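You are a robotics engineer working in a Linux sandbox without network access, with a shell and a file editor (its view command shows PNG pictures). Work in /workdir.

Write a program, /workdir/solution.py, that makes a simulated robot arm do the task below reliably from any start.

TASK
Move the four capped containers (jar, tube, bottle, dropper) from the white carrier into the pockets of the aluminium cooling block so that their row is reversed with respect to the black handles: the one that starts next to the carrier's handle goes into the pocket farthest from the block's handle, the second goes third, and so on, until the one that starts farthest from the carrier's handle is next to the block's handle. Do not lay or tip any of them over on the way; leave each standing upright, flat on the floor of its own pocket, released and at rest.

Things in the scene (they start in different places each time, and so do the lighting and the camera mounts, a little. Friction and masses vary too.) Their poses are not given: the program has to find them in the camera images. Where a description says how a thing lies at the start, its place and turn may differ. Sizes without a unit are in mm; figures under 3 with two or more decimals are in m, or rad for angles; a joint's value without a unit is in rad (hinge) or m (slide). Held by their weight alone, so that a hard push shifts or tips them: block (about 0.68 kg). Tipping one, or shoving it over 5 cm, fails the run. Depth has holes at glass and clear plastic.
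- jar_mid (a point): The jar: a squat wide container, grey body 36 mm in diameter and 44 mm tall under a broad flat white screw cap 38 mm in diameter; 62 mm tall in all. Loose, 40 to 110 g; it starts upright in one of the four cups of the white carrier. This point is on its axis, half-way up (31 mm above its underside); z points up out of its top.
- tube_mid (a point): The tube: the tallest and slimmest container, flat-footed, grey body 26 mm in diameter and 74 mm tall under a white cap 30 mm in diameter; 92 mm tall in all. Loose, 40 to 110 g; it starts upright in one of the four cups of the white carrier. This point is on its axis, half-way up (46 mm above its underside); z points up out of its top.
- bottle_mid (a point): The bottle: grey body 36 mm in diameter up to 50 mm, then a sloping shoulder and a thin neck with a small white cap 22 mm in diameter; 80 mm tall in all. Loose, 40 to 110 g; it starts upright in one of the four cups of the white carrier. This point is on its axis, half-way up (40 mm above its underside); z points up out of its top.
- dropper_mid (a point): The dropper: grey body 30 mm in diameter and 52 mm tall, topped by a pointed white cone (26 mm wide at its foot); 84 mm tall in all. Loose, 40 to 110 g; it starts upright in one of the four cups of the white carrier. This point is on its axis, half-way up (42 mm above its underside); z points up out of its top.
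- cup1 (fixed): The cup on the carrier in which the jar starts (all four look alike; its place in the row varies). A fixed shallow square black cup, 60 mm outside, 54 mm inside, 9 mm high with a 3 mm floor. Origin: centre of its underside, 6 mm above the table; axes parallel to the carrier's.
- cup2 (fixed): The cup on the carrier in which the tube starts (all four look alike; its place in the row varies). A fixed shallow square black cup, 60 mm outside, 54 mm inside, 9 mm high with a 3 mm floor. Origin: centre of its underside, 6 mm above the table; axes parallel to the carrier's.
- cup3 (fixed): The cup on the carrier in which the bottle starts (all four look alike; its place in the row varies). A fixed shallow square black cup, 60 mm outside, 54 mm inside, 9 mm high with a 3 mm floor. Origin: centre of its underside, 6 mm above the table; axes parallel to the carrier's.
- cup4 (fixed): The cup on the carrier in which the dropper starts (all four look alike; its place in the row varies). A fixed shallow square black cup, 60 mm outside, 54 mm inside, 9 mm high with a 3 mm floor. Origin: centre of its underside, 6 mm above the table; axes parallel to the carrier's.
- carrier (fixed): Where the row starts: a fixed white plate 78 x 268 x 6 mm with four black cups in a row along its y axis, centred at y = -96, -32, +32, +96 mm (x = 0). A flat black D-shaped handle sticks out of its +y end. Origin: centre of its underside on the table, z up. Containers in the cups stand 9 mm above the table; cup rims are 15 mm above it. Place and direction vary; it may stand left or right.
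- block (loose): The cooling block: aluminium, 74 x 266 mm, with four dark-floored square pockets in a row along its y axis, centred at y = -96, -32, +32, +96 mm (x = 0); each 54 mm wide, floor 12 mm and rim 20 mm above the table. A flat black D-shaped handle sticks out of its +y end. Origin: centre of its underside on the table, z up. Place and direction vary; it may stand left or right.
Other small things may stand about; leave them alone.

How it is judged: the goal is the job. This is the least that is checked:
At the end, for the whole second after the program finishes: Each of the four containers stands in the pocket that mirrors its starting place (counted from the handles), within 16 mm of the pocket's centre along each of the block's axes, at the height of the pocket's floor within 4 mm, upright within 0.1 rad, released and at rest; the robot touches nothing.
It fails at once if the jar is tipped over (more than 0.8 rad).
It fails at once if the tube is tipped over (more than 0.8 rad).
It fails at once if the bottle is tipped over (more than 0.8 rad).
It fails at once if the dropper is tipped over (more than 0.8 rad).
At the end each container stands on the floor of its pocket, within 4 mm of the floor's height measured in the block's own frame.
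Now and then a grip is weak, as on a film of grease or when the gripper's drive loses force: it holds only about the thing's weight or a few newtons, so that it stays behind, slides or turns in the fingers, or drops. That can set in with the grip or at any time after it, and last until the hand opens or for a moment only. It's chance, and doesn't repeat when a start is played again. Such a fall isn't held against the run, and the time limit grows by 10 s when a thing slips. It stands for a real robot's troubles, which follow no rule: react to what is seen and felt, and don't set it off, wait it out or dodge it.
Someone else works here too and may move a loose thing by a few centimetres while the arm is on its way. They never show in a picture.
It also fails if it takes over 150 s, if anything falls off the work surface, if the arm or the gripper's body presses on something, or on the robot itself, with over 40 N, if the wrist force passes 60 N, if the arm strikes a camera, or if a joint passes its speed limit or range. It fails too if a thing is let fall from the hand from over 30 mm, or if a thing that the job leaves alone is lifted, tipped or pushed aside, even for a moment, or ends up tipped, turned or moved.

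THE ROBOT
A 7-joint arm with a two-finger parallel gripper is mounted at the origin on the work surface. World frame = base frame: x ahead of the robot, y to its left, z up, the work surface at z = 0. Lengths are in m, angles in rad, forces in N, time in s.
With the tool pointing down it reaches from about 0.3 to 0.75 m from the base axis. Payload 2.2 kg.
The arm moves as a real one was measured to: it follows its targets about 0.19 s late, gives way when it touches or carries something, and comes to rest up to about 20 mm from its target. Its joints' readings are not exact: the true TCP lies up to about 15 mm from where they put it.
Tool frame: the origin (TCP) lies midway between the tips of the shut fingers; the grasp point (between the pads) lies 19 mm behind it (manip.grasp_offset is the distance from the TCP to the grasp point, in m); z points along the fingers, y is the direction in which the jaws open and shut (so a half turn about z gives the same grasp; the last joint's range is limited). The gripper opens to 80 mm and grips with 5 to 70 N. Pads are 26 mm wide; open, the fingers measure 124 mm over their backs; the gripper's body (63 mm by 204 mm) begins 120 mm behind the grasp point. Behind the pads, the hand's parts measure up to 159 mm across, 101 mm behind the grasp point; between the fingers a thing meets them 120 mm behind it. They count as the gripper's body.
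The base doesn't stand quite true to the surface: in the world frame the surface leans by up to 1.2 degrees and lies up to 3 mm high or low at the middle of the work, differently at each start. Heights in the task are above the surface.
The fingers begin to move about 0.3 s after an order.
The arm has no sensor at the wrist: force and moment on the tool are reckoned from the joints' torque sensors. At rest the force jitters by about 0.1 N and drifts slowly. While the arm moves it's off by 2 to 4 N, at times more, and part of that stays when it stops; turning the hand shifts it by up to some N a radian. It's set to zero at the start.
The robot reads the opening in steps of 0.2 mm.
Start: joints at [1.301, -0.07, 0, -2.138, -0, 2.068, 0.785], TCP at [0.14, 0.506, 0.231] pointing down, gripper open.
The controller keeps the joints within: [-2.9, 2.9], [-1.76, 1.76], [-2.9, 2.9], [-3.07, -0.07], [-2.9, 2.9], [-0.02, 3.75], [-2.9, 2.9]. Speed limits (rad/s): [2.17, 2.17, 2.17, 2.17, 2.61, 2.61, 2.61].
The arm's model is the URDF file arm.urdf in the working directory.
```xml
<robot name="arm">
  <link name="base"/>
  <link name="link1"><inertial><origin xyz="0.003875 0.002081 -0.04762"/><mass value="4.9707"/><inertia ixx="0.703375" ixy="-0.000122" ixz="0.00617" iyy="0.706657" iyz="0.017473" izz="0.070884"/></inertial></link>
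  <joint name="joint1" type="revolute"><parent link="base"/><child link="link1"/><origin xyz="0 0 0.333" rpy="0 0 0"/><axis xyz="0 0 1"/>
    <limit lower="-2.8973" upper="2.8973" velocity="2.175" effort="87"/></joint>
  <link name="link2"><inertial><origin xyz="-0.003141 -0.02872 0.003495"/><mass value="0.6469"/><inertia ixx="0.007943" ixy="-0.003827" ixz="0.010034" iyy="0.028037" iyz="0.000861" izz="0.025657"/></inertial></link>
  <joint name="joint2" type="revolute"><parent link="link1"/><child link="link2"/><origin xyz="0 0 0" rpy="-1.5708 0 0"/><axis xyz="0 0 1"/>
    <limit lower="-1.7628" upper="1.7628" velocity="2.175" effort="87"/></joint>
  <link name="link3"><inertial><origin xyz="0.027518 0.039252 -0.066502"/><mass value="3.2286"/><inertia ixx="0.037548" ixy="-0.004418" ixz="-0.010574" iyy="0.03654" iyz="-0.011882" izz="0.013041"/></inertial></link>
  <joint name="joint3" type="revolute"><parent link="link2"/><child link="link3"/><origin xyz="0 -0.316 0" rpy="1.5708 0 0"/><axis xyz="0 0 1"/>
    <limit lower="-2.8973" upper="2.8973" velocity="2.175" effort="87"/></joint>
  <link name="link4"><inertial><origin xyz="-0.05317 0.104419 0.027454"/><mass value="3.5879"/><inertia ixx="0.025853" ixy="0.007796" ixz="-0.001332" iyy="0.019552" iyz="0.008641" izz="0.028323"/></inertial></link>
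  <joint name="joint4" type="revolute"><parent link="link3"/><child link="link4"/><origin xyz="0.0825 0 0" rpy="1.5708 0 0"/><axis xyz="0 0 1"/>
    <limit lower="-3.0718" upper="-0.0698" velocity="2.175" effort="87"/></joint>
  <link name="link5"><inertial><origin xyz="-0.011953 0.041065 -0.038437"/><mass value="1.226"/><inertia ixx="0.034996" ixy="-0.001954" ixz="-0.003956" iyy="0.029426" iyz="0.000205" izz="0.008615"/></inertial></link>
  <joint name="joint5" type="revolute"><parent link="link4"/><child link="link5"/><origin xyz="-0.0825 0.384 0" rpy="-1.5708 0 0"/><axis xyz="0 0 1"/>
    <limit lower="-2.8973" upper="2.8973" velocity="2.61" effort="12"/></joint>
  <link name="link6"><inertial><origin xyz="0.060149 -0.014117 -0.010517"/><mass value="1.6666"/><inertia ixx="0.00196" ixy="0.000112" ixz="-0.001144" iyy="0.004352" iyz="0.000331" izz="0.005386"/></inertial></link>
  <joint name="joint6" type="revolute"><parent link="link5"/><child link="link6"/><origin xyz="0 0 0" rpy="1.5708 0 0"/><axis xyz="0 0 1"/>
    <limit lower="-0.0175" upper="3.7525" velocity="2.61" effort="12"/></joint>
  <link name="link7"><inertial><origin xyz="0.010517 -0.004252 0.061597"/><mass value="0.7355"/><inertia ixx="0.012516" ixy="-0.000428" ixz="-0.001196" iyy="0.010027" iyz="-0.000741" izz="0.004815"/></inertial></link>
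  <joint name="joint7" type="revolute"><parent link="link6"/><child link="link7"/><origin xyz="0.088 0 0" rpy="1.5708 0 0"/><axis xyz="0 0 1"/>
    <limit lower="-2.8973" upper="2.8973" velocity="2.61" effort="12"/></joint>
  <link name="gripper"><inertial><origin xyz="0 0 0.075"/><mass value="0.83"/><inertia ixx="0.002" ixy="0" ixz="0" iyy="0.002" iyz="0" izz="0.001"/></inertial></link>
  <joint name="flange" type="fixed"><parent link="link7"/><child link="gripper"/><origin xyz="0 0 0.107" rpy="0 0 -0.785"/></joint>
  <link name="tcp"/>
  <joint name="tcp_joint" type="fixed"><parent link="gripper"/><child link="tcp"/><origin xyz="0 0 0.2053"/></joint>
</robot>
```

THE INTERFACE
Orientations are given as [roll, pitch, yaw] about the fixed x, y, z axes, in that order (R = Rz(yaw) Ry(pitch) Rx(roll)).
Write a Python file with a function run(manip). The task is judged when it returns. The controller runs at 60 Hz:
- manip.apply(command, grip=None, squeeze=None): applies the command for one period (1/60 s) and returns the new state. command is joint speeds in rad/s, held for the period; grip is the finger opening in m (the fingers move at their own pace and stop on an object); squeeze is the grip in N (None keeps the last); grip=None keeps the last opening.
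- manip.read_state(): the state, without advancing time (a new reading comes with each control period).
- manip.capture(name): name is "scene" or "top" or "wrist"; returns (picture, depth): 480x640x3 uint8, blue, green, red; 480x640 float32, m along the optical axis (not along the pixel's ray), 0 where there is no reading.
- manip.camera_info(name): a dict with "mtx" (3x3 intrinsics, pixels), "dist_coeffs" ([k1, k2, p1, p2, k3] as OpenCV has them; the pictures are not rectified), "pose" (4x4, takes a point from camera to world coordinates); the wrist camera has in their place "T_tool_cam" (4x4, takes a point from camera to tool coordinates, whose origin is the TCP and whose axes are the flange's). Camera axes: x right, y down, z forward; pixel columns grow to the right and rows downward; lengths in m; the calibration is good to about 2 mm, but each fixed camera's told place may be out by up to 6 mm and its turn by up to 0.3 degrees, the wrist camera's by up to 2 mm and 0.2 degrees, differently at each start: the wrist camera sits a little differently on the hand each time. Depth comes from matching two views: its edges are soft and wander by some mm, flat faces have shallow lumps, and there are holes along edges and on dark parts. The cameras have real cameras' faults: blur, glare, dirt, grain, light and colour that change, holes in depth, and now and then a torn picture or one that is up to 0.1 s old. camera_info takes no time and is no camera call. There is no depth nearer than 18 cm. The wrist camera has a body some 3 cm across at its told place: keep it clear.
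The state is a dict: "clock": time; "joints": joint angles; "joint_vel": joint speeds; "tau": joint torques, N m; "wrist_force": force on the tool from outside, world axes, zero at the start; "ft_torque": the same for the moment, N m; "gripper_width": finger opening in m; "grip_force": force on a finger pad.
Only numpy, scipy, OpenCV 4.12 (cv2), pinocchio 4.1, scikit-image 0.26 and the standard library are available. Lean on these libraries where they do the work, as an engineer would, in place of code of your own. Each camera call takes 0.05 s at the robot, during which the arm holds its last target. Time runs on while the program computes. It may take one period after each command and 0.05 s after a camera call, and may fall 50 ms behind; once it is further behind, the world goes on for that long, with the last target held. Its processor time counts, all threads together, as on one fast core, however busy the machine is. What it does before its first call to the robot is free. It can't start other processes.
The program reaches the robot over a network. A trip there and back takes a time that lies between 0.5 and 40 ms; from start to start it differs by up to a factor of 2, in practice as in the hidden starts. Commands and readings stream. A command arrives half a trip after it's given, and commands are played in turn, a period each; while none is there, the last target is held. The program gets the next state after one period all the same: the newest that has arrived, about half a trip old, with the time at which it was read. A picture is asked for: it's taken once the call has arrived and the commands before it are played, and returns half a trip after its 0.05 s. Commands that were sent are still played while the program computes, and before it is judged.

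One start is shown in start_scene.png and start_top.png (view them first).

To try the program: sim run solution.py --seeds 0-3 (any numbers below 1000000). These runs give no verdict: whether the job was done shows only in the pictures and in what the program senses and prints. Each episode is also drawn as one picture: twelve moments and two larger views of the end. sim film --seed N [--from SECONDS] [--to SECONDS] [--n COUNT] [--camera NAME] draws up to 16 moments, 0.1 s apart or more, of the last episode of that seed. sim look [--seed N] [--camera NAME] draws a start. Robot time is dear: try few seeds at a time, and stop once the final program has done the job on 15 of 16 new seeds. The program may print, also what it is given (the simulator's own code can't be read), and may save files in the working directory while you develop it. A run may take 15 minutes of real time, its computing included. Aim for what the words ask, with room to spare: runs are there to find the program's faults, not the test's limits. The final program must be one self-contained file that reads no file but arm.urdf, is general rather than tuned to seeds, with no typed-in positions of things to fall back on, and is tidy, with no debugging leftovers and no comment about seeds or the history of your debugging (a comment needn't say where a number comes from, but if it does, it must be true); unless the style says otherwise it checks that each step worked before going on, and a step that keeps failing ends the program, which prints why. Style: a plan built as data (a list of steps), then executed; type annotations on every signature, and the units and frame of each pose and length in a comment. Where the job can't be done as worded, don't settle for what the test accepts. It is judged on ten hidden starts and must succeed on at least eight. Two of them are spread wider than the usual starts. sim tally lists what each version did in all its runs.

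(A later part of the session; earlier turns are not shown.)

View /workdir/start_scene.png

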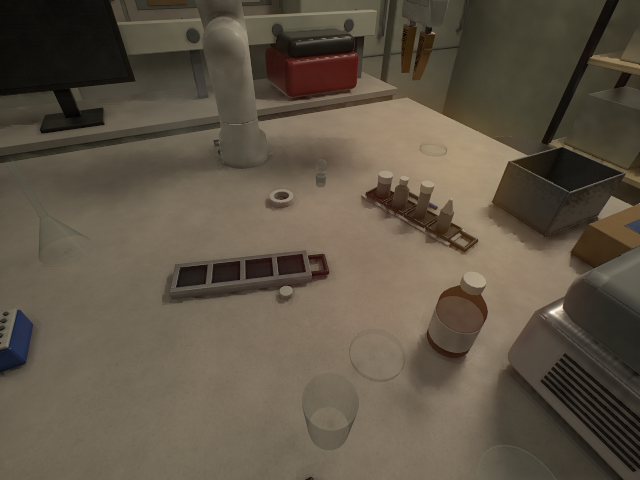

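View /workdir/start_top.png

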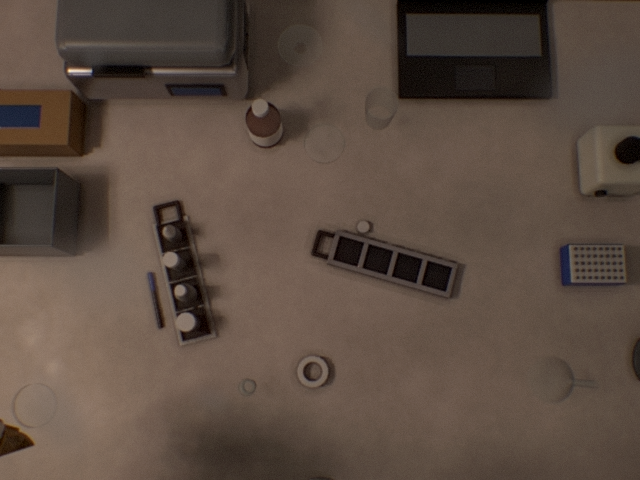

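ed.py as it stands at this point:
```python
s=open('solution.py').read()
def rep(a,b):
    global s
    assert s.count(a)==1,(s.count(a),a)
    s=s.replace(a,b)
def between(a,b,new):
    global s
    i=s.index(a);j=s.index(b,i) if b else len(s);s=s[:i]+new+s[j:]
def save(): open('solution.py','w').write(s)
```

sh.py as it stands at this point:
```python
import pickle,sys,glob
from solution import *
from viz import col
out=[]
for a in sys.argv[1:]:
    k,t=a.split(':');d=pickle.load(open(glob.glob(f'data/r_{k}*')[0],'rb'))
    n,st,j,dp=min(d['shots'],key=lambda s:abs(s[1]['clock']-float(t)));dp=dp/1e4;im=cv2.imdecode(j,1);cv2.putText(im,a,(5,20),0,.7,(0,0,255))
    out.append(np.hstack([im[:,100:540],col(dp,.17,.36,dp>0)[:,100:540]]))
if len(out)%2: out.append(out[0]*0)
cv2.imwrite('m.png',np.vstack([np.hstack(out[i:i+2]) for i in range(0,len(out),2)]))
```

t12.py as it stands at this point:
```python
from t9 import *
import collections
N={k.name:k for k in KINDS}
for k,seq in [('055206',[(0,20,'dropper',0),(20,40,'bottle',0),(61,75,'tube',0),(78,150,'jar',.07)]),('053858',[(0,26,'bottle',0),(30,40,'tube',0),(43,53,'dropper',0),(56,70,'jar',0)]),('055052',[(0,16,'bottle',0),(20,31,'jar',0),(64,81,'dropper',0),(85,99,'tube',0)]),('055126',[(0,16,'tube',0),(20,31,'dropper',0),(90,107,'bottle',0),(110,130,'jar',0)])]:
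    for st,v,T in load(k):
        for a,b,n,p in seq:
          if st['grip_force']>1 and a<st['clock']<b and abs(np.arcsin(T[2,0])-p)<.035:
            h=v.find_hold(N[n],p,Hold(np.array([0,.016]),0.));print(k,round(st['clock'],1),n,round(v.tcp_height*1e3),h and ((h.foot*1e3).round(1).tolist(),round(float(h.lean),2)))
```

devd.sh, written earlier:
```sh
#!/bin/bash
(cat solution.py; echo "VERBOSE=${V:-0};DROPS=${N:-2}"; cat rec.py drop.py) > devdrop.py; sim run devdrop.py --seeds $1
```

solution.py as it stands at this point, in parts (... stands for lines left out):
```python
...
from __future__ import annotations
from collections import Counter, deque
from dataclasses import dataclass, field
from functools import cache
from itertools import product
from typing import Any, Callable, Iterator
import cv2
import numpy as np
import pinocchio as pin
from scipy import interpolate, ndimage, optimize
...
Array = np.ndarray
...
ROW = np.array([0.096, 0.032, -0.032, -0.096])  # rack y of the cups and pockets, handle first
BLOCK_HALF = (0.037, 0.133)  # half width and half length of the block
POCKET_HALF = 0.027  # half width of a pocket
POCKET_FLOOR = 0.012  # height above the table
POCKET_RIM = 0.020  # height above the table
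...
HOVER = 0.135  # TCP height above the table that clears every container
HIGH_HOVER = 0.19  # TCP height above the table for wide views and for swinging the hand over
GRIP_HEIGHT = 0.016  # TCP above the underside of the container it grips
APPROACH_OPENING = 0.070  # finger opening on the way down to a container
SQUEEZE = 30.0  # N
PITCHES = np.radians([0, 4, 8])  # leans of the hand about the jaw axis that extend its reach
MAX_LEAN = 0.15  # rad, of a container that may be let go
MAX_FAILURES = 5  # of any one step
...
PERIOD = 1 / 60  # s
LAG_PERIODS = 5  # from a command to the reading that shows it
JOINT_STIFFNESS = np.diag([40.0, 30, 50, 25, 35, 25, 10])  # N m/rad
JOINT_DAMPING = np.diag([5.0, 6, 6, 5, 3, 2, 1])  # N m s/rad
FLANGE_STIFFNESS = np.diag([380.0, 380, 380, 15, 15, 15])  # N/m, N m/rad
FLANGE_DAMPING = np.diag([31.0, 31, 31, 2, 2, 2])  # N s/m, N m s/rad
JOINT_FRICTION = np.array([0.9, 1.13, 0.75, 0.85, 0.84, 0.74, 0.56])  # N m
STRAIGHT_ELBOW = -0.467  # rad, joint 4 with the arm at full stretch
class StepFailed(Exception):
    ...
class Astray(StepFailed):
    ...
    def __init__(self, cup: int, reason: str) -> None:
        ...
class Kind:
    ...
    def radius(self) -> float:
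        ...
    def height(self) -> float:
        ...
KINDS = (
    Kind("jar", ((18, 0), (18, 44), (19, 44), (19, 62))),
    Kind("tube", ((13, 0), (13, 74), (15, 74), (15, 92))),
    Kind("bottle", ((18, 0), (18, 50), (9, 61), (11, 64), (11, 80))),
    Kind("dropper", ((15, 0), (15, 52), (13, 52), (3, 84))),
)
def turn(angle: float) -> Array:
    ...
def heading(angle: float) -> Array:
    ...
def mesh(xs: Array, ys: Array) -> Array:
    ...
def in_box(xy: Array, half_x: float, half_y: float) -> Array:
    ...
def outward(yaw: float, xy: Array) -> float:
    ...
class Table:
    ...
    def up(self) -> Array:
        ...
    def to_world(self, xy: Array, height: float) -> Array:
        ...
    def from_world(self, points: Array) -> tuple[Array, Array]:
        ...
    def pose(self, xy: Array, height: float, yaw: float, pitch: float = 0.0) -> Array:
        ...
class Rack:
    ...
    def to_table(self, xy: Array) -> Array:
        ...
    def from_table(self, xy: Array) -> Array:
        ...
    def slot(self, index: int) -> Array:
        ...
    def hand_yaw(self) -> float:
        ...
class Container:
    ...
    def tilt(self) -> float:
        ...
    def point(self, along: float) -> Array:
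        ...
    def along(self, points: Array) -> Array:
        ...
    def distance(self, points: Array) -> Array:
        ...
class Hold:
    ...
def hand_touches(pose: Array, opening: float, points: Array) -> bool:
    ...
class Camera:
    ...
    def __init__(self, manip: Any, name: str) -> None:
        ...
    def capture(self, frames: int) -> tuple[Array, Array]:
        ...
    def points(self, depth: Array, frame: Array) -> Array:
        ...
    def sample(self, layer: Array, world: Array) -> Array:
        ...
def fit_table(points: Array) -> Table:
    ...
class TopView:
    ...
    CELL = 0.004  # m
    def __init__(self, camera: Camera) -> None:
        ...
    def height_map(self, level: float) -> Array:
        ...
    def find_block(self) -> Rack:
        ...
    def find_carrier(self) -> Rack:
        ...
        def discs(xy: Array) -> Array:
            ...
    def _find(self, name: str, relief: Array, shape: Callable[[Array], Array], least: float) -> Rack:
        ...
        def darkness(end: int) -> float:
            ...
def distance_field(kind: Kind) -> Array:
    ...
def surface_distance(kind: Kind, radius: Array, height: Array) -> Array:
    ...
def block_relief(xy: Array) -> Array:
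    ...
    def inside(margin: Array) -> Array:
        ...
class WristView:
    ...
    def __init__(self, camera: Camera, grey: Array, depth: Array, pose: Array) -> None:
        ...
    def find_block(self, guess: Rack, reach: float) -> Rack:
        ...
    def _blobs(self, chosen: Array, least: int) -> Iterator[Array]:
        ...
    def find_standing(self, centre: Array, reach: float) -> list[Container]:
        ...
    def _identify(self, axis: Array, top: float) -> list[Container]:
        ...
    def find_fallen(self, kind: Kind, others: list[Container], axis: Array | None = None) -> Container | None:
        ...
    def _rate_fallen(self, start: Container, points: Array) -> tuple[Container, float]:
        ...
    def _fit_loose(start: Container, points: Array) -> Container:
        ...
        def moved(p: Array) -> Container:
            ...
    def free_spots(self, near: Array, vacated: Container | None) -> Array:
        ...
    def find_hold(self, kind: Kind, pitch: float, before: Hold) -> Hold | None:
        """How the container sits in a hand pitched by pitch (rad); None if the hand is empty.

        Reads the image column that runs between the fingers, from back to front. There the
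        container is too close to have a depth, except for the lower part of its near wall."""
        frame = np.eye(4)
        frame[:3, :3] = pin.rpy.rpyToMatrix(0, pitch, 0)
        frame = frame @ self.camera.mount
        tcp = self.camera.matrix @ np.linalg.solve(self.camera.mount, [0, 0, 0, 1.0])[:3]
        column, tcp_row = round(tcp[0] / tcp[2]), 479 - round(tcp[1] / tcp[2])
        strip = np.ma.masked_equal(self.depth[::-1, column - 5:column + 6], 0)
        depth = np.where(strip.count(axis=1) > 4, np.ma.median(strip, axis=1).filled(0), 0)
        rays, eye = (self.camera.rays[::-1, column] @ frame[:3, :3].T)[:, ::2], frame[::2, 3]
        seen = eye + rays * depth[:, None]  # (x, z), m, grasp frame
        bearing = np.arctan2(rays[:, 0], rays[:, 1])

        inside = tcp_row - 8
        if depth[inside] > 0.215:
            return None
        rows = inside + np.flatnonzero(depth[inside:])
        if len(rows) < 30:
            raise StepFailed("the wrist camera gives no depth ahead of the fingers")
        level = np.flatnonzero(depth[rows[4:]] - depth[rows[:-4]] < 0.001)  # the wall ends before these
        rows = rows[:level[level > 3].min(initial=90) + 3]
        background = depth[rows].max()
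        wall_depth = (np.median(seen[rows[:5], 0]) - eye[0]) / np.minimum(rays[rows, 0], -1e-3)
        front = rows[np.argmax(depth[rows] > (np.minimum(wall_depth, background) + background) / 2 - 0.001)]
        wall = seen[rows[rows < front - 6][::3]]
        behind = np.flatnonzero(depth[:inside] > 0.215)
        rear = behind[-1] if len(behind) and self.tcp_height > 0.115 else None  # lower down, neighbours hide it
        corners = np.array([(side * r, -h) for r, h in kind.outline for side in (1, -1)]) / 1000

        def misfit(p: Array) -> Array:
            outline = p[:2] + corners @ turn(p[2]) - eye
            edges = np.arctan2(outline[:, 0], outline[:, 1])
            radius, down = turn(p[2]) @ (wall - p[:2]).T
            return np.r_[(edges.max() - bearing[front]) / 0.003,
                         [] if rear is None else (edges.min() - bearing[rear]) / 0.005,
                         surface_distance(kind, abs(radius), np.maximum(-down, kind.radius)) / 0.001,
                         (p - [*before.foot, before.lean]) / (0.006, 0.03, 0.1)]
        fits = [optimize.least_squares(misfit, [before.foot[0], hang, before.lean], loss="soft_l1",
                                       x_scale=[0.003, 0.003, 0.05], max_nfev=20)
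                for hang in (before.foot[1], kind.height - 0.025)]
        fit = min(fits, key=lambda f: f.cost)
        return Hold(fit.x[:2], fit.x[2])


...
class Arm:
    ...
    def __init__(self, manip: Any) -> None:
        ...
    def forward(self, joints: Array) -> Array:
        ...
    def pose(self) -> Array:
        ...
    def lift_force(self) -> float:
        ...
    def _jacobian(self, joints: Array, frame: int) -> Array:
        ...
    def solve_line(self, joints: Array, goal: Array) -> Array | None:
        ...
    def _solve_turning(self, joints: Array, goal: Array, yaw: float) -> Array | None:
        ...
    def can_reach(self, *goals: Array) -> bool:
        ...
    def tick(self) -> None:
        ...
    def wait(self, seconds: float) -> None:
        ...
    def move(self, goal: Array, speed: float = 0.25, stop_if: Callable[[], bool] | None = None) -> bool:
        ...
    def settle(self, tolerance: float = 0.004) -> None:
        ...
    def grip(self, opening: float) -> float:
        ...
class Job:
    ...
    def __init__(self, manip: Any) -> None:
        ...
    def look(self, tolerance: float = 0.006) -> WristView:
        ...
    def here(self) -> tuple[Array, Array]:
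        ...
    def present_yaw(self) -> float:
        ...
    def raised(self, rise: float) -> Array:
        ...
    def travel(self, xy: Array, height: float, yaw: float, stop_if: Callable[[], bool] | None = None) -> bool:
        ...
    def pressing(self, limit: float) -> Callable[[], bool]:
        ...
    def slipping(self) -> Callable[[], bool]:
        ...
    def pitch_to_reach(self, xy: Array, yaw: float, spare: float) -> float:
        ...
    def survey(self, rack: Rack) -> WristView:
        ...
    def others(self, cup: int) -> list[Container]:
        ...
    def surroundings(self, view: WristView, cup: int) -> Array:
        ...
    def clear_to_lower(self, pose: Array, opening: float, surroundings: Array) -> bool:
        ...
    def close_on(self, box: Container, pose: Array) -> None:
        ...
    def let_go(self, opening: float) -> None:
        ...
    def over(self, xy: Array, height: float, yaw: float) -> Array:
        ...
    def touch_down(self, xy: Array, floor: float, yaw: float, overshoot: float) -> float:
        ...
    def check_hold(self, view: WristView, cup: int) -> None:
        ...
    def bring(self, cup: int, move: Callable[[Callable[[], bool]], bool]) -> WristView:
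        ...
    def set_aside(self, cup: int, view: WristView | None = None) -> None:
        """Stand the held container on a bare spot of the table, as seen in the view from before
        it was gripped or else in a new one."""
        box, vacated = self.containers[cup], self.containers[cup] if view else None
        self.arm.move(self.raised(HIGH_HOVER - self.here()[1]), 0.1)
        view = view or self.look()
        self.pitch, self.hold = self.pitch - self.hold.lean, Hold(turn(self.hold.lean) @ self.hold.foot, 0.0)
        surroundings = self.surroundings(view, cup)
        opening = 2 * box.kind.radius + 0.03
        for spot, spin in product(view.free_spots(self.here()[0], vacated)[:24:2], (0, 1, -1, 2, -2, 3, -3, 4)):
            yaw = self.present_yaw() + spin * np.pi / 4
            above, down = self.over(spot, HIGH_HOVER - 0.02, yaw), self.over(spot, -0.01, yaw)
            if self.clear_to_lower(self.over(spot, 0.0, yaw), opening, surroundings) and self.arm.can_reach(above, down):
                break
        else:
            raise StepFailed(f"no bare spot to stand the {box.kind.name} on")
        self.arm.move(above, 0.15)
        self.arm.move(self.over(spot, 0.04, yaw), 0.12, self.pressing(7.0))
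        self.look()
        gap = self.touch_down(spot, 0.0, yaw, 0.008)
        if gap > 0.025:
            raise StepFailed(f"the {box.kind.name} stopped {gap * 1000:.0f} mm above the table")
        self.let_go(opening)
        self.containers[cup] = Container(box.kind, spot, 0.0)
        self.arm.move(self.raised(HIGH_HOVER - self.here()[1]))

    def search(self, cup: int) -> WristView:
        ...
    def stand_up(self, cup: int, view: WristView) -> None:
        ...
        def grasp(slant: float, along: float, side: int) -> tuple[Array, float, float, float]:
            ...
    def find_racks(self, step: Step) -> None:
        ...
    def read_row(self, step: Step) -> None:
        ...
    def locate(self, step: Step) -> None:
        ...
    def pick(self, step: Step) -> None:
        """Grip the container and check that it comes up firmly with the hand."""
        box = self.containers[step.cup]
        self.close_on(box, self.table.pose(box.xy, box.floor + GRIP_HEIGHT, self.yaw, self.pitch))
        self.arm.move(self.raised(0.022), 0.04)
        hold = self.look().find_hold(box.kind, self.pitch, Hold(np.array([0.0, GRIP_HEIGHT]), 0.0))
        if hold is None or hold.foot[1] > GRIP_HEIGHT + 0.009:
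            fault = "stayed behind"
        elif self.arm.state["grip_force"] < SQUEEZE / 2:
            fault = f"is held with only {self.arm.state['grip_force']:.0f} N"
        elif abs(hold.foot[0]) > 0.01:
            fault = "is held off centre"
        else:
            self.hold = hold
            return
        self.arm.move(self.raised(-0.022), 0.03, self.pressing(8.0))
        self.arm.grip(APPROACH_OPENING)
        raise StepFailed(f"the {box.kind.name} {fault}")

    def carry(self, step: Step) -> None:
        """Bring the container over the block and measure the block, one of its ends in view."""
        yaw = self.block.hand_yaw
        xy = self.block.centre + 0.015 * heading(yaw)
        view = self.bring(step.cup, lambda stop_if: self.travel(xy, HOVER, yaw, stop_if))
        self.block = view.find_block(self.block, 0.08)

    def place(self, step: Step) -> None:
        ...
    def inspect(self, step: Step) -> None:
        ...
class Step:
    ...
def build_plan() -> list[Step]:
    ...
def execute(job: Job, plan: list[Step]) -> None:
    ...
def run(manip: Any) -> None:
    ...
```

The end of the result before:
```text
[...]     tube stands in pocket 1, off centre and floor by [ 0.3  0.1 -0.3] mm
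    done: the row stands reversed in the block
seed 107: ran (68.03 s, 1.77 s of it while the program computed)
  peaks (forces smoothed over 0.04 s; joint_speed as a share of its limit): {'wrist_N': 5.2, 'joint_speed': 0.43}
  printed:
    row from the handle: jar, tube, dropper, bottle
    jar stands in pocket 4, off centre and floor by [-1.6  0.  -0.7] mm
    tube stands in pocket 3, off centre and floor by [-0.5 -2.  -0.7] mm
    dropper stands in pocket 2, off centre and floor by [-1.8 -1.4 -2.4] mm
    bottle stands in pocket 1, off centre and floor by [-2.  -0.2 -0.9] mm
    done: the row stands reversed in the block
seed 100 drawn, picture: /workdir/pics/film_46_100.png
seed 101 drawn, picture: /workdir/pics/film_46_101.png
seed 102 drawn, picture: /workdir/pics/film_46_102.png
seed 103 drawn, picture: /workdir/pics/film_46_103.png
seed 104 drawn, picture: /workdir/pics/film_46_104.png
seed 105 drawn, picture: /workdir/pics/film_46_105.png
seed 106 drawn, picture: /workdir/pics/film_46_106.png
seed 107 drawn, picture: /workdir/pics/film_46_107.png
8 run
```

```bash
cd /workdir; cat > t15.py <<'E'
from solution import *
import collections
class M:
    def read_state(s): return dict(joints=np.array([1.301,-0.07,0,-2.138,0,2.068,0.785]),wrist_force=np.zeros(3))
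class A(Arm):
    def move(s,g,*a,**k):
        p=s.solve_line(s.reference,g)
        if p is None: raise StepFailed(f'{s.pose[:3,3].round(2)}->{g[:3,3].round(2)}')
        s.reference=p[-1];s.state=dict(joints=p[-1]);s.mx=max(getattr(s,'mx',0),abs(p[:,[2,4]]).max());return True
rng=np.random.default_rng(1);bad=0;mx=0;n=0
while n<250:
    sg=rng.choice([-1,1]);R=[Rack(np.array([rng.uniform(.36,.7),s*rng.uniform(.08,.42)]),rng.uniform(0,6.28)) for s in(sg,-sg)]
    rr=[np.linalg.norm(r.slot(i)) for r in R for i in(0,3)]
    if max(rr)>.82 or min(rr)<.31: continue
    n+=1
    j=Job.__new__(Job);j.arm=A(M());j.table=Table(np.r_[rng.uniform(-.02,.02,2),0]);j.table.plane[2]=-j.table.plane[0]*.5;j.obstacles=np.zeros((0,3));j.hold=None;j.carrier,j.block=R;j.look=lambda *a:None
    try:
        j.survey(j.carrier)
        for c in range(4):
            xy=j.carrier.slot(c);y=j.carrier.hand_yaw;yb=j.block.hand_yaw;p=j.block.slot(3-c)
            j.pitch=max(j.pitch_to_reach(xy,y,.015),*(j.pitch_to_reach(x,yb,.03) for x in(j.block.centre,p)))
            j.travel(xy,HOVER,y);j.arm.move(j.table.pose(xy,.025,y,j.pitch));j.hold=Hold(np.array([0,.016]),0)
            j.travel(j.block.centre+.015*heading(yb),HOVER,yb)
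            if j.pitch_to_reach(p,yb,.008)>j.pitch: raise StepFailed('repitch')
            j.arm.move(j.over(p,.122,yb));j.arm.move(j.over(p,.007,yb));j.hold=None;j.survey(j.block)
        mx=max(mx,j.arm.mx)
    except StepFailed as e: bad+=1;print(np.round(rr,2),e,j.pitch,j.arm.reference.round(1))
print(bad,mx)
E
python3 t15.py; python3 -c "
import cv2,numpy as np
im=[cv2.imread(f'pics/film_46_{s}.png')[675:] for s in range(100,108)]
cv2.imwrite('m.png',cv2.resize(np.vstack([np.hstack(im[i:i+2]) for i in range(0,8,2)]),None,fx=.8,fy=.8))"
```

View /workdir/m.png

```text
[0.57 0.38 0.76 0.81] [ 0.68 -0.4   0.14]->[ 0.74 -0.35  0.14] 0.13962634015954636 [-0.5  0.9 -0.2 -1.   0.3  1.9 -0.6]
[0.46 0.64 0.74 0.82] [0.67 0.39 0.14]->[0.74 0.34 0.14] 0.13962634015954636 [ 0.5  0.8  0.1 -1.1 -0.2  2.   2. ]
2 1.046463994661258
```

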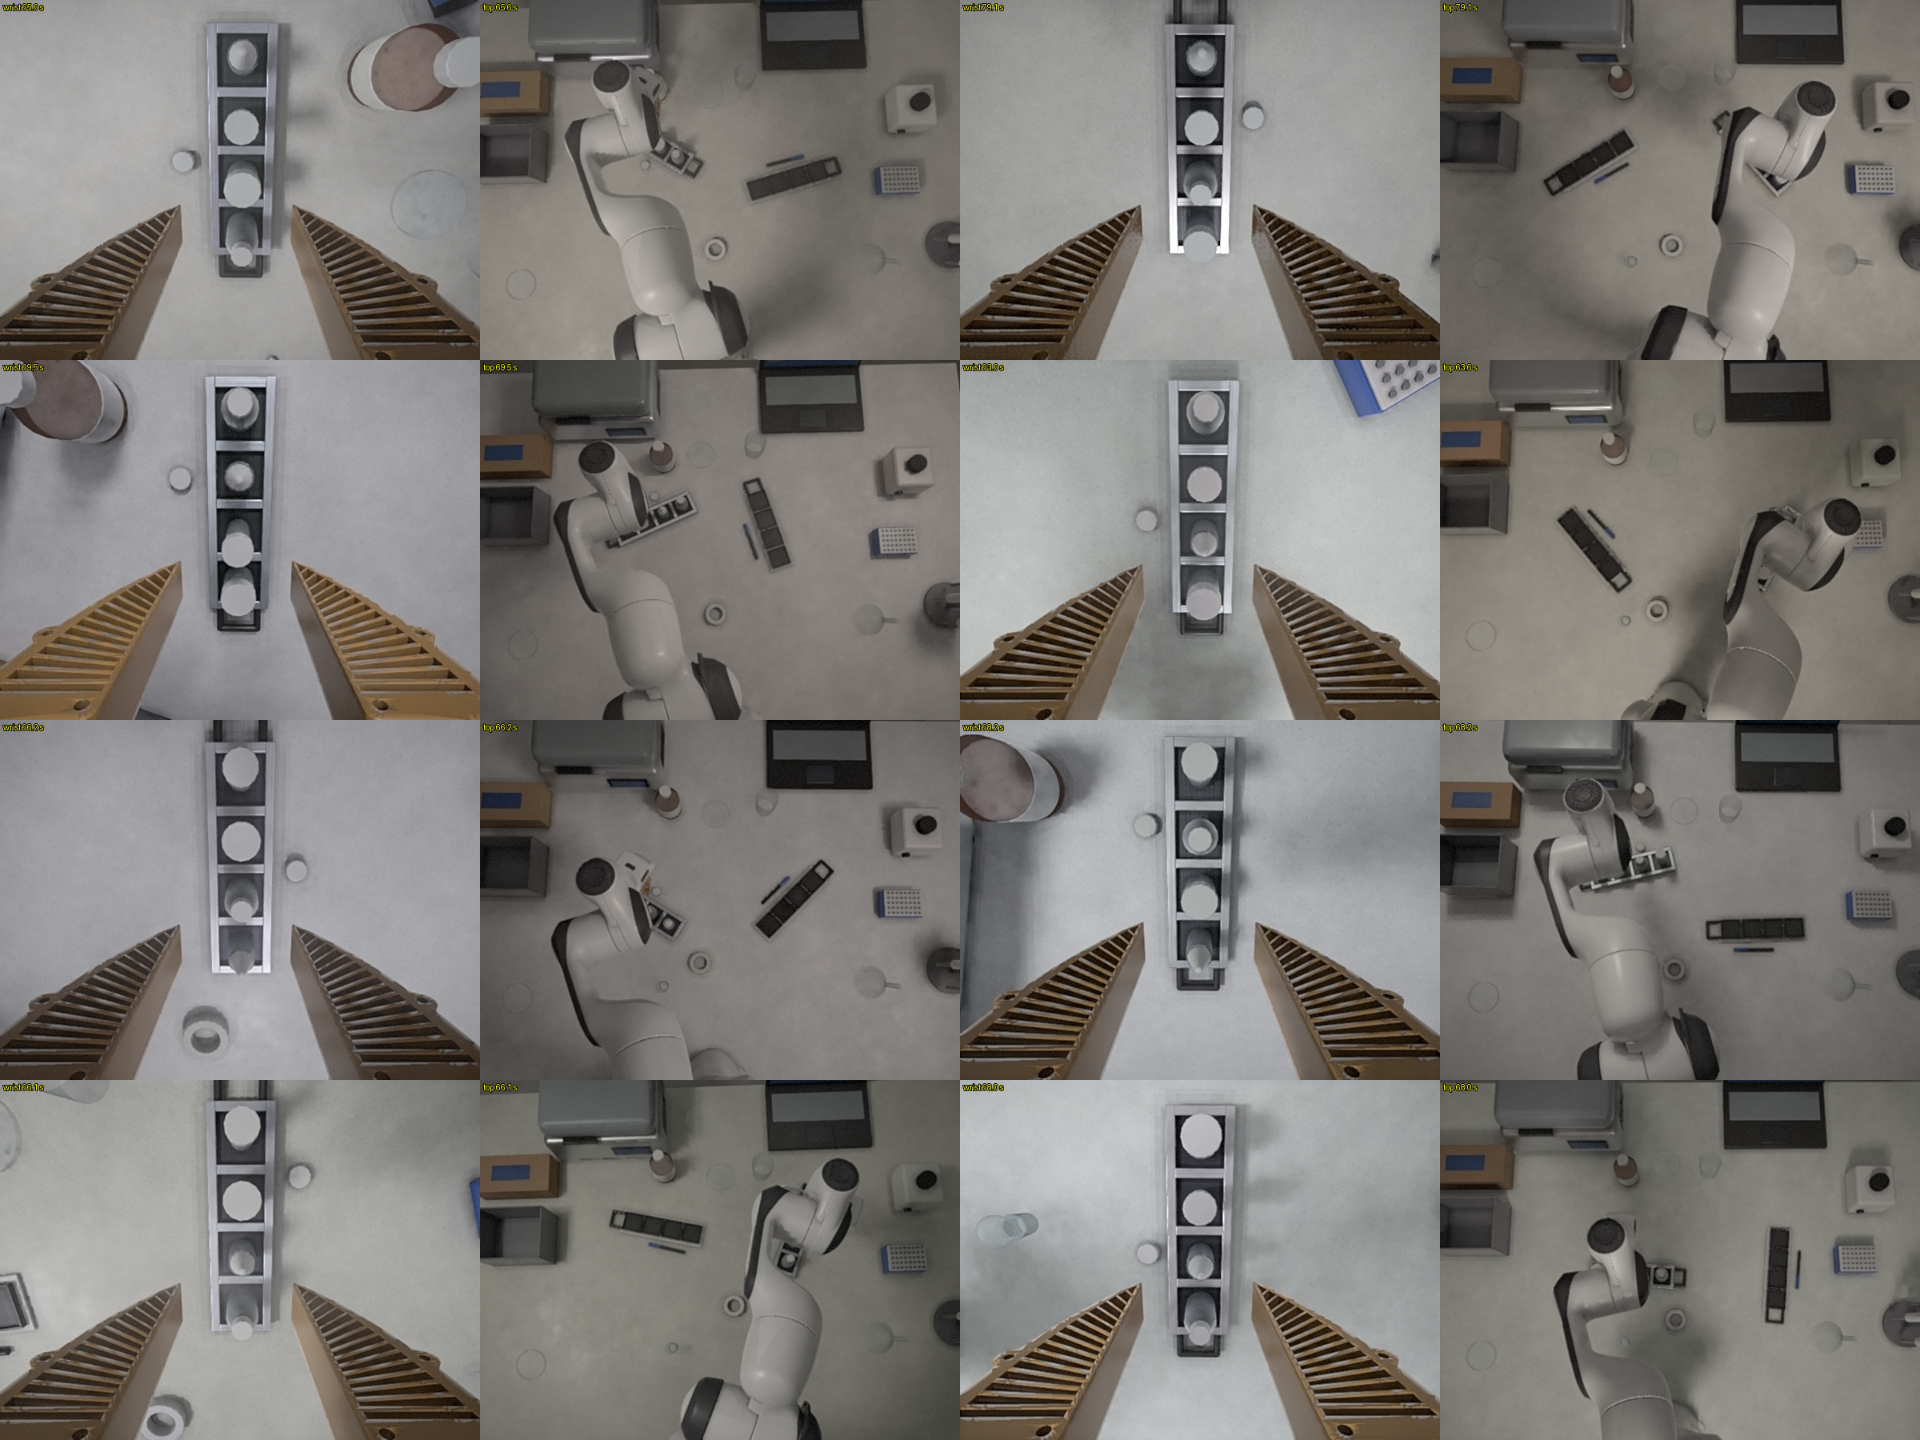

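```bash
cd /workdir; python3 - <<'E'
from ed import *
rep('''        self.arm.move(self.raised(0.022), 0.04)
        hold = self.look().find_hold(box.kind, self.pitch, Hold(np.array([0.0, GRIP_HEIGHT]), 0.0))
''','''        self.hold = Hold(np.array([0.0, GRIP_HEIGHT]), 0.0)
        self.arm.move(self.raised(0.022), 0.04)
        hold = self.look().find_hold(box.kind, self.pitch, self.hold)
''')
rep('''        self.arm.grip(APPROACH_OPENING)
        raise''','''        self.let_go(APPROACH_OPENING)
        raise''')
rep('''            if self.clear_to_lower(self.over(spot, 0.0, yaw), opening, surroundings) and self.arm.can_reach(above, down):
''','''            if self.clear_to_lower(self.over(spot, 0, yaw), opening, surroundings) and self.arm.can_reach(above, down):
''')
rep("only {self.arm.state['grip_force']:.0f} N","only {self.arm.state['grip_force']:.1f} N")
rep('''        """Bring the container over''','''        """Bring the container over''')
save()
E
awk 'length>120' solution.py
cat >> drop.py <<'E'
_ol=Job.pick
def pick(s,step):
    _ol(s,step)
    if step.cup in (0,3): s.block=Rack(s.block.centre+.045*heading(s.block.angle+np.pi/2*_R.choice([1,-1,.5,-.5])),s.block.angle+_R.uniform(-.2,.2))
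Job.pick=pick
E
N=1 ./devd.sh 12-15
```

```text
seed 12: ran (105.05 s, 2.06 s of it while the program computed)
  peaks (forces smoothed over 0.04 s; joint_speed as a share of its limit): {'wrist_N': 6.84, 'joint_speed': 0.55}
  printed:
    row from the handle: dropper, bottle, tube, jar
       10.9 block [ 421.2 -223.4] moved [ 25.6 -46.4] 10.0
       14.5 touch gap 1.9 pitch 0.00
    dropper stands in pocket 4, off centre and floor by [ 0.4  0.3 -1.1] mm
       DROP 24.9
       25.9 hold bottle None w 39.2 f 0.0 pitch 0.00
    25.9 s: carry failed: the bottle has slipped out of the hand
       27.8 fallen ('bottle', array([ 473. , -182.6,   17.6]), array([ 1.  , -0.03, -0.01]))
       35.5 fallen ('bottle', array([ 472.5, -186.9,   16.9]), array([ 1.  , -0.03,  0.  ]))
       51.4 touch gap -1.3 pitch -0.79
       57.8 hold bottle (array([ -2.7, -26.5]), 0.005) w 33.4 f 5.8 pitch 0.00
    59.5 s: pick failed: the bottle is held with only 5.8 N
       69.6 touch gap -0.2 pitch 0.00
    bottle stands in pocket 3, off centre and floor by [ 0.4  1.5 -0.3] mm
       84.3 touch gap 1.4 pitch 0.00
    tube stands in pocket 2, off centre and floor by [-0.1  1.9 -0. ] mm
       96.3 block [ 420.1 -223.7] moved [-30.5  35.5] -3.9
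       100.3 touch gap -2.5 pitch 0.00
    jar stands in pocket 1, off centre and floor by [ 0.   2.2 -0.2] mm
    done: the row stands reversed in the block
    rec 060145_18688
seed 13: ran (94.44 s, 2.23 s of it while the program computed)
  peaks (forces smoothed over 0.04 s; joint_speed as a share of its limit): {'wrist_N': 4.34, 'joint_speed': 0.5}
  printed:
    row from the handle: dropper, bottle, tube, jar
       DROP 8.4
       9.3 hold dropper None w 49.9 f 0.0 pitch 0.00
    9.3 s: carry failed: the dropper has slipped out of the hand
       11.1 fallen ('dropper', array([609.5, -74.8,  13.9]), array([ 0.28, -0.96, -0.01]))
       17.6 fallen ('dropper', array([605. , -70.7,  13.7]), array([ 0.28, -0.96,  0.01]))
       27.6 touch gap 1.4 pitch -0.79
       40.3 block [ 588.  -297.1] moved [49.6 55.7] -9.5
       44.7 touch gap -0.6 pitch 0.00
    dropper stands in pocket 4, off centre and floor by [ 0.9  1.  -0.9] mm
       59.9 touch gap -2.5 pitch 0.00
    bottle stands in pocket 3, off centre and floor by [ 0.8 -0.2  0. ] mm
       74.6 touch gap -3.3 pitch 0.00
    tube stands in pocket 2, off centre and floor by [0.  2.9 0.3] mm
       86.0 block [ 587.7 -296.5] moved [31.5 34.6] 7.7
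       90.0 touch gap -0.6 pitch 0.00
    jar stands in pocket 1, off centre and floor by [1.2 1.8 0. ] mm
    done: the row stands reversed in the block
    rec 060118_18684
seed 14: ran (84.5 s, 3.24 s of it while the program computed)
  peaks (forces smoothed over 0.04 s; joint_speed as a share of its limit): {'wrist_N': 4.59, 'joint_speed': 0.54}
  printed:
    row from the handle: dropper, tube, bottle, jar
       9.6 block [ 545.7 -214.7] moved [ 26.2 -52.4] -8.2
       13.6 touch gap 2.2 pitch 0.00
    dropper stands in pocket 4, off centre and floor by [-0.9 -1.7 -0.4] mm
       26.7 touch gap 1.7 pitch 0.00
    tube stands in pocket 3, off centre and floor by [-1.1 -1.6 -0. ] mm
       DROP 35.8
       36.6 hold bottle None w 49.9 f 0.0 pitch 0.00
    36.6 s: carry failed: the bottle has slipped out of the hand
       38.3 fallen None
       39.7 fallen ('bottle', array([ 560.4, -174.6,   18. ]), array([ 0.31,  0.95, -0.02]))
       42.7 fallen None
    42.7 s: locate failed: the fallen bottle looks different from close by
       47.2 fallen None
       48.6 fallen None
       50.4 fallen None
       52.0 fallen None
       54.1 fallen None
    54.1 s: locate failed: the bottle is nowhere to be seen
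       56.8 fallen None
       58.2 fallen None
       60.0 fallen None
       61.6 fallen None
       63.7 fallen None
    63.7 s: locate failed: the bottle is nowhere to be seen
       66.4 fallen None
       67.9 fallen None
       69.7 fallen None
       71.3 fallen None
       73.2 fallen None
    73.2 s: locate failed: the bottle is nowhere to be seen
       76.0 fallen None
       77.4 fallen None
       79.2 fallen None
       80.8 fallen None
       82.9 fallen None
    82.9 s: locate failed: the bottle is nowhere to be seen
    stopping: locate has failed 5 times
    rec 060114_18687
seed 15: ran (64.0 s, 3.08 s of it while the program computed)
  peaks (forces smoothed over 0.04 s; joint_speed as a share of its limit): {'wrist_N': 5.57, 'joint_speed': 0.54}
  printed:
    row from the handle: tube, dropper, jar, bottle
       10.7 block [474.9 168.4] moved [-33.5 -38.1] 4.3
       15.0 touch gap 1.3 pitch 0.00
    tube stands in pocket 4, off centre and floor by [-0.6  0.5 -0.2] mm
       29.2 touch gap -1.7 pitch 0.00
    dropper stands in pocket 3, off centre and floor by [-1.   1.  -1.3] mm
       DROP 38.9
       39.6 hold jar None w 49.9 f 0.0 pitch 0.00
    39.6 s: carry failed: the jar has slipped out of the hand
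       41.3 fallen None
       42.8 fallen None
       44.4 fallen ('jar', array([500.8, 184.6,  75.1]), array([ 0.31,  0.24, -0.92]))
       48.9 fallen ('jar', array([498.8, 186.5,  75.8]), array([ 0.34,  0.19, -0.92]))
    48.9 s: locate failed: no way to grip the fallen jar
       52.0 fallen None
       53.5 fallen None
       55.1 fallen ('jar', array([501.1, 185.2,  75.2]), array([ 0.3 ,  0.23, -0.92]))
    55.1 s: locate failed: no way to grip the fallen jar
       57.7 fallen ('jar', array([500.1, 186.9,  75.4]), array([ 0.32,  0.23, -0.92]))
    57.7 s: locate failed: no way to grip the fallen jar
       60.0 fallen ('jar', array([499.5, 187.7,  75.2]), array([ 0.34,  0.2 , -0.92]))
    60.0 s: locate failed: no way to grip the fallen jar
       62.4 fallen ('jar', array([499.7, 187.5,  75.2]), array([ 0.33,  0.21, -0.92]))
    62.4 s: locate failed: no way to grip the fallen jar
    stopping: locate has failed 5 times
    rec 060055_18685
seed 12 drawn, picture: /workdir/pics/film_50_12.png
seed 13 drawn, picture: /workdir/pics/film_50_13.png
seed 14 drawn, picture: /workdir/pics/film_50_14.png
seed 15 drawn, picture: /workdir/pics/film_50_15.png
4 run
```

```bash
cd /workdir; python3 sh.py 060114:39.7 060114:42.7 060114:48.6 060114:47.2 060055:44.4 060145:57.8
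```

View /workdir/m.png

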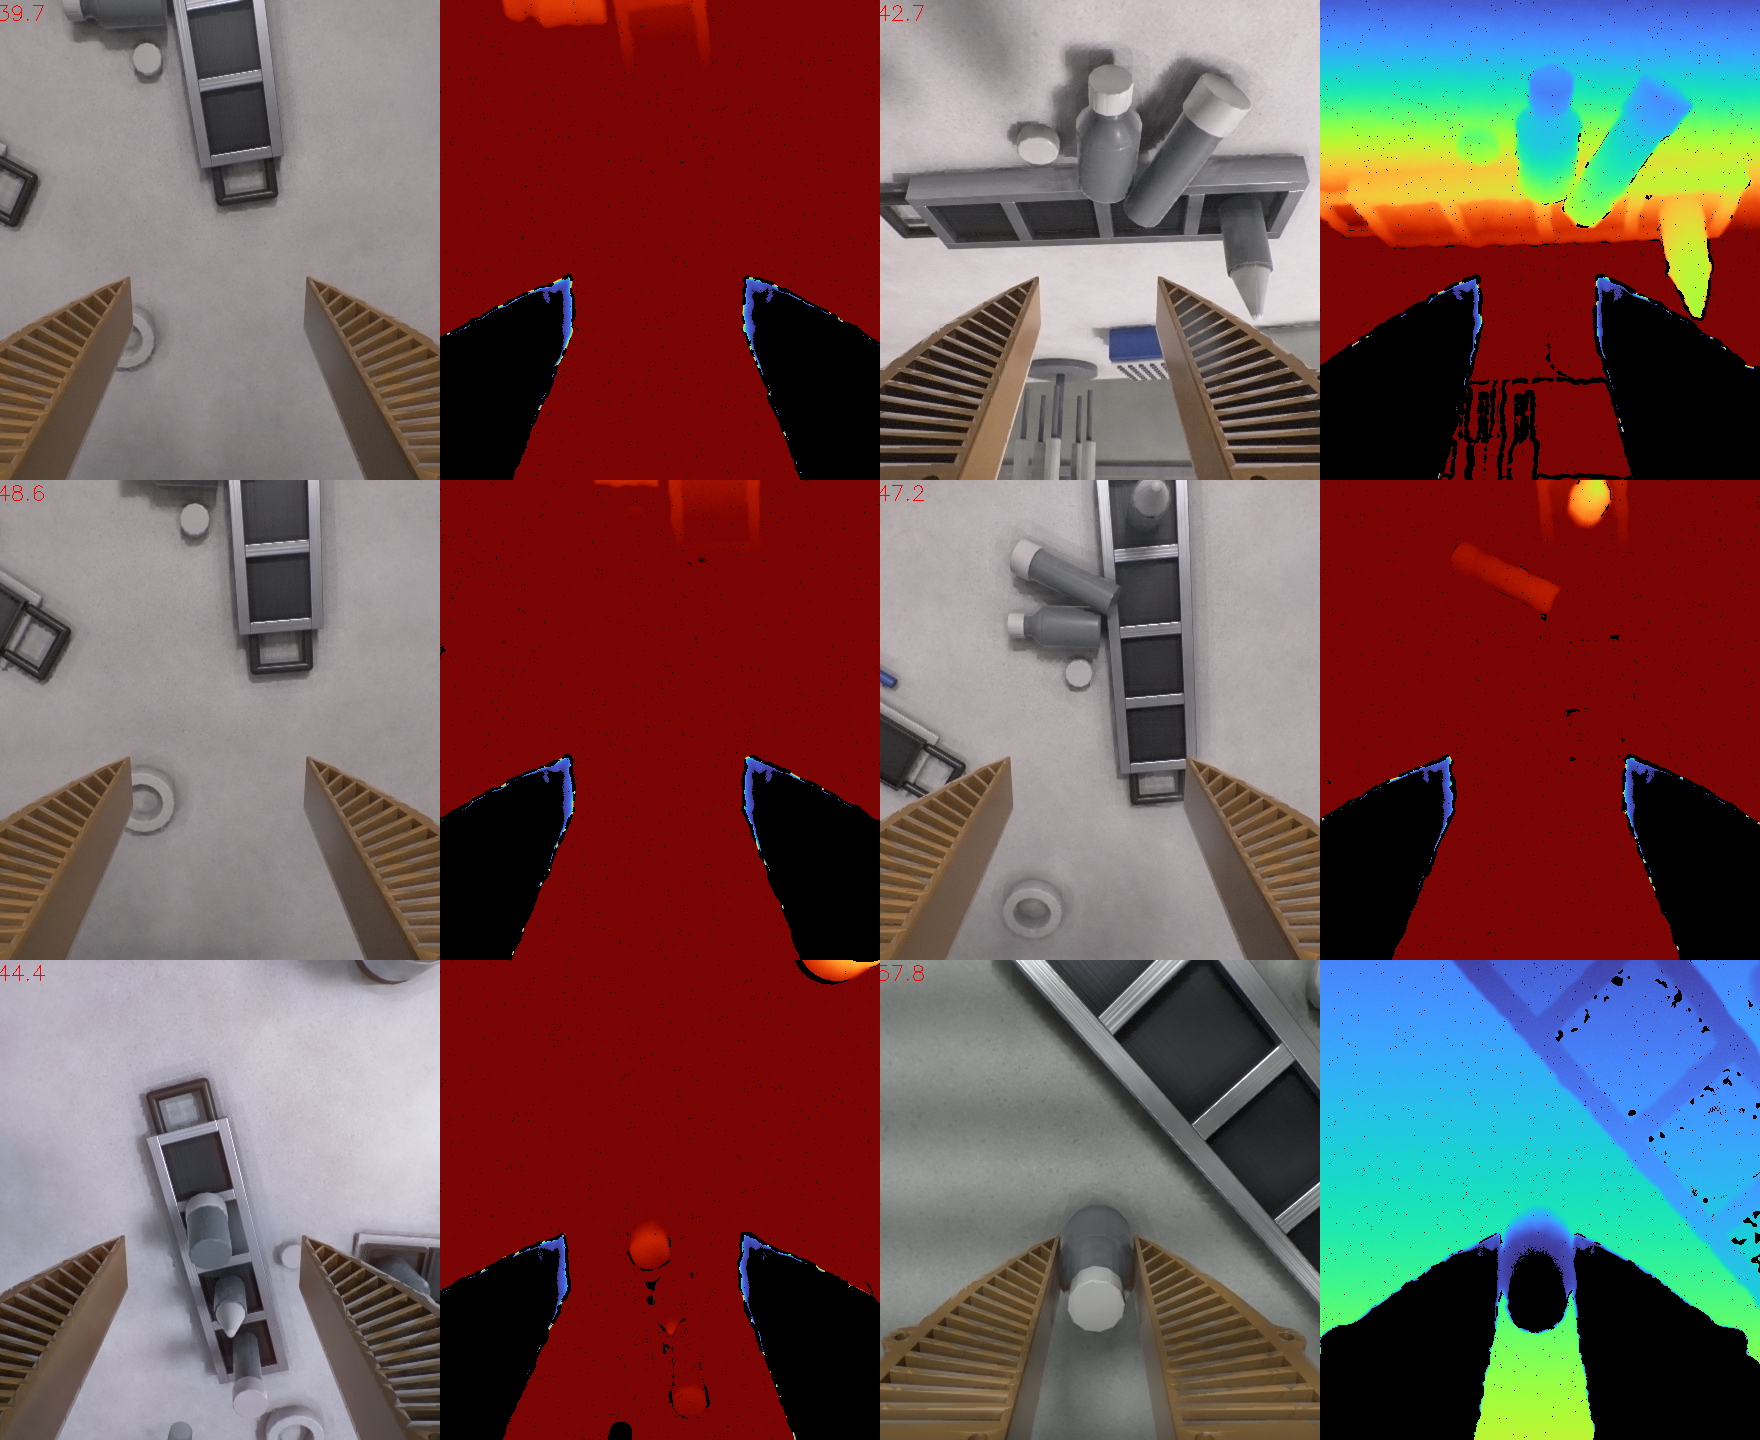

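```bash
cd /workdir; python3 - <<'E'
from ed import *
between("        level = np.flatnonzero(depth[rows[4:]]","        front = rows[",'''        level = (depth[rows[4:]] - depth[rows[:-4]] < 0.001) & (depth[rows[:-4]] > 0.213)  # not wall: background
        rows = rows[:max(5, np.flatnonzero(level).min(initial=110) + 3)]
        background = depth[rows].max()
        wall_x = np.percentile(seen[rows[depth[rows] <= max(background - 0.006, depth[rows[0]])], 0], 85)
        wall_depth = (wall_x - eye[0]) / np.minimum(rays[rows, 0], -1e-3)
''')
save()
E
cat > p2.py <<'E'
VERBOSE=0
E
cat > p3.py <<'E'
def execute(job,plan):
    job.find_racks(None);job.read_row(None)
    for cup in range(4):
        k=job.containers[cup].kind
        for gh in (.036,k.height-.018):
            job.locate(Step(None,cup,cup));b=job.containers[cup];job.pitch=0.
            P=lambda h:job.table.pose(b.xy,b.floor+gh+h,job.yaw)
            job.arm.move(P(0),.1);job.arm.settle(.002);w=job.arm.grip(0.)
            for h in (0.,.022,.11):
                job.arm.move(P(h),.1);v=job.look();H=_fh(v,k,0.,Hold(np.array([0,.016]),0.))
                print(f"S {job.arm.state['clock']:.1f} {k.name} {gh*1e3:.0f} {h} w{w*1e3:.0f} f{job.arm.state['grip_force']:.0f}",H and ((H.foot*1e3).round(1),round(float(H.lean),2)))
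            job.arm.move(P(.005),.1);job.arm.move(P(0),.02);job.arm.wait(.3);job.arm.grip(.07)
E
cat solution.py p2.py rec.py p3.py > probe2.py; sim run probe2.py --seeds 3; python3 t12.py | awk '{gsub(/[\(\[\],\)]/,"");if ($6<12.5||$6>20||$7>.06||$7<-.06) print}'
```

```text
seed 3: ran (68.59 s, 0.97 s of it while the program computed)
  peaks (forces smoothed over 0.04 s; joint_speed as a share of its limit): {'wrist_N': 2.26, 'joint_speed': 0.38}
  printed:
    row from the handle: bottle, tube, dropper, jar
    S 6.8 bottle 36 0.0 w33 f30 (array([-2.6, 31.2]), 0.01)
    S 7.4 bottle 36 0.022 w33 f30 (array([-2.6, 35.8]), 0.01)
    S 8.5 bottle 36 0.11 w33 f30 (array([-2.9, 35.3]), -0.0)
    S 14.6 bottle 62 0.0 w17 f30 (array([-2. , 61.4]), -0.0)
    S 15.2 bottle 62 0.022 w17 f30 (array([-1.8, 61.6]), -0.0)
    S 16.3 bottle 62 0.11 w17 f30 (array([-1.5, 61.4]), 0.0)
    S 23.1 tube 36 0.0 w26 f30 (array([-3.5, 32.4]), -0.02)
    S 23.7 tube 36 0.022 w26 f30 (array([-3.2, 33.3]), -0.0)
    S 24.8 tube 36 0.11 w26 f30 (array([-3.4, 36.1]), -0.01)
    S 30.8 tube 74 0.0 w26 f30 (array([-2.1, 65.3]), -0.01)
    S 31.4 tube 74 0.022 w26 f30 (array([-2.5, 73.6]), -0.02)
    S 32.5 tube 74 0.11 w26 f30 (array([-1.3, 73.4]), 0.0)
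    S 38.9 dropper 36 0.0 w26 f30 (array([-3.8, 35.7]), -0.02)
    S 39.5 dropper 36 0.022 w26 f30 (array([-3.6, 36.1]), -0.01)
    S 40.6 dropper 36 0.11 w26 f30 (array([-3.2, 35.8]), -0.0)
    S 46.8 dropper 66 0.0 w11 f29 (array([-2. , 59.1]), 0.03)
    S 47.4 dropper 66 0.022 w11 f29 (array([-1.6, 59.9]), 0.03)
    S 48.5 dropper 66 0.11 w11 f29 (array([-2. , 61.6]), 0.01)
    S 55.1 jar 36 0.0 w34 f30 (array([-4.3, 31.7]), -0.02)
    S 55.7 jar 36 0.022 w34 f30 (array([-3.3, 33.6]), 0.01)
    S 56.8 jar 36 0.11 w34 f30 (array([-3.4, 37.1]), -0.0)
    S 62.9 jar 44 0.0 w34 f30 (array([-3.2, 44.3]), -0.0)
    S 63.6 jar 44 0.022 w34 f30 (array([-3.2, 44.1]), -0.01)
    S 64.7 jar 44 0.11 w34 f30 (array([-2.7, 44.7]), 0.01)
    rec 060339_29933
seed 3 drawn, picture: /workdir/pics/film_51_3.png
1 run
055206 14.8 dropper 49 2.8 11.9 0.05
055206 135.7 jar 38 -1.0 35.0 -0.01
053858 7.3 bottle 44 -1.3 32.8 0.02
053858 12.8 bottle 44 -2.2 36.2 0.02
055126 102.6 bottle 123 -2.1 23.8 0.01
055126 103.4 bottle 56 -1.6 21.1 0.02
```

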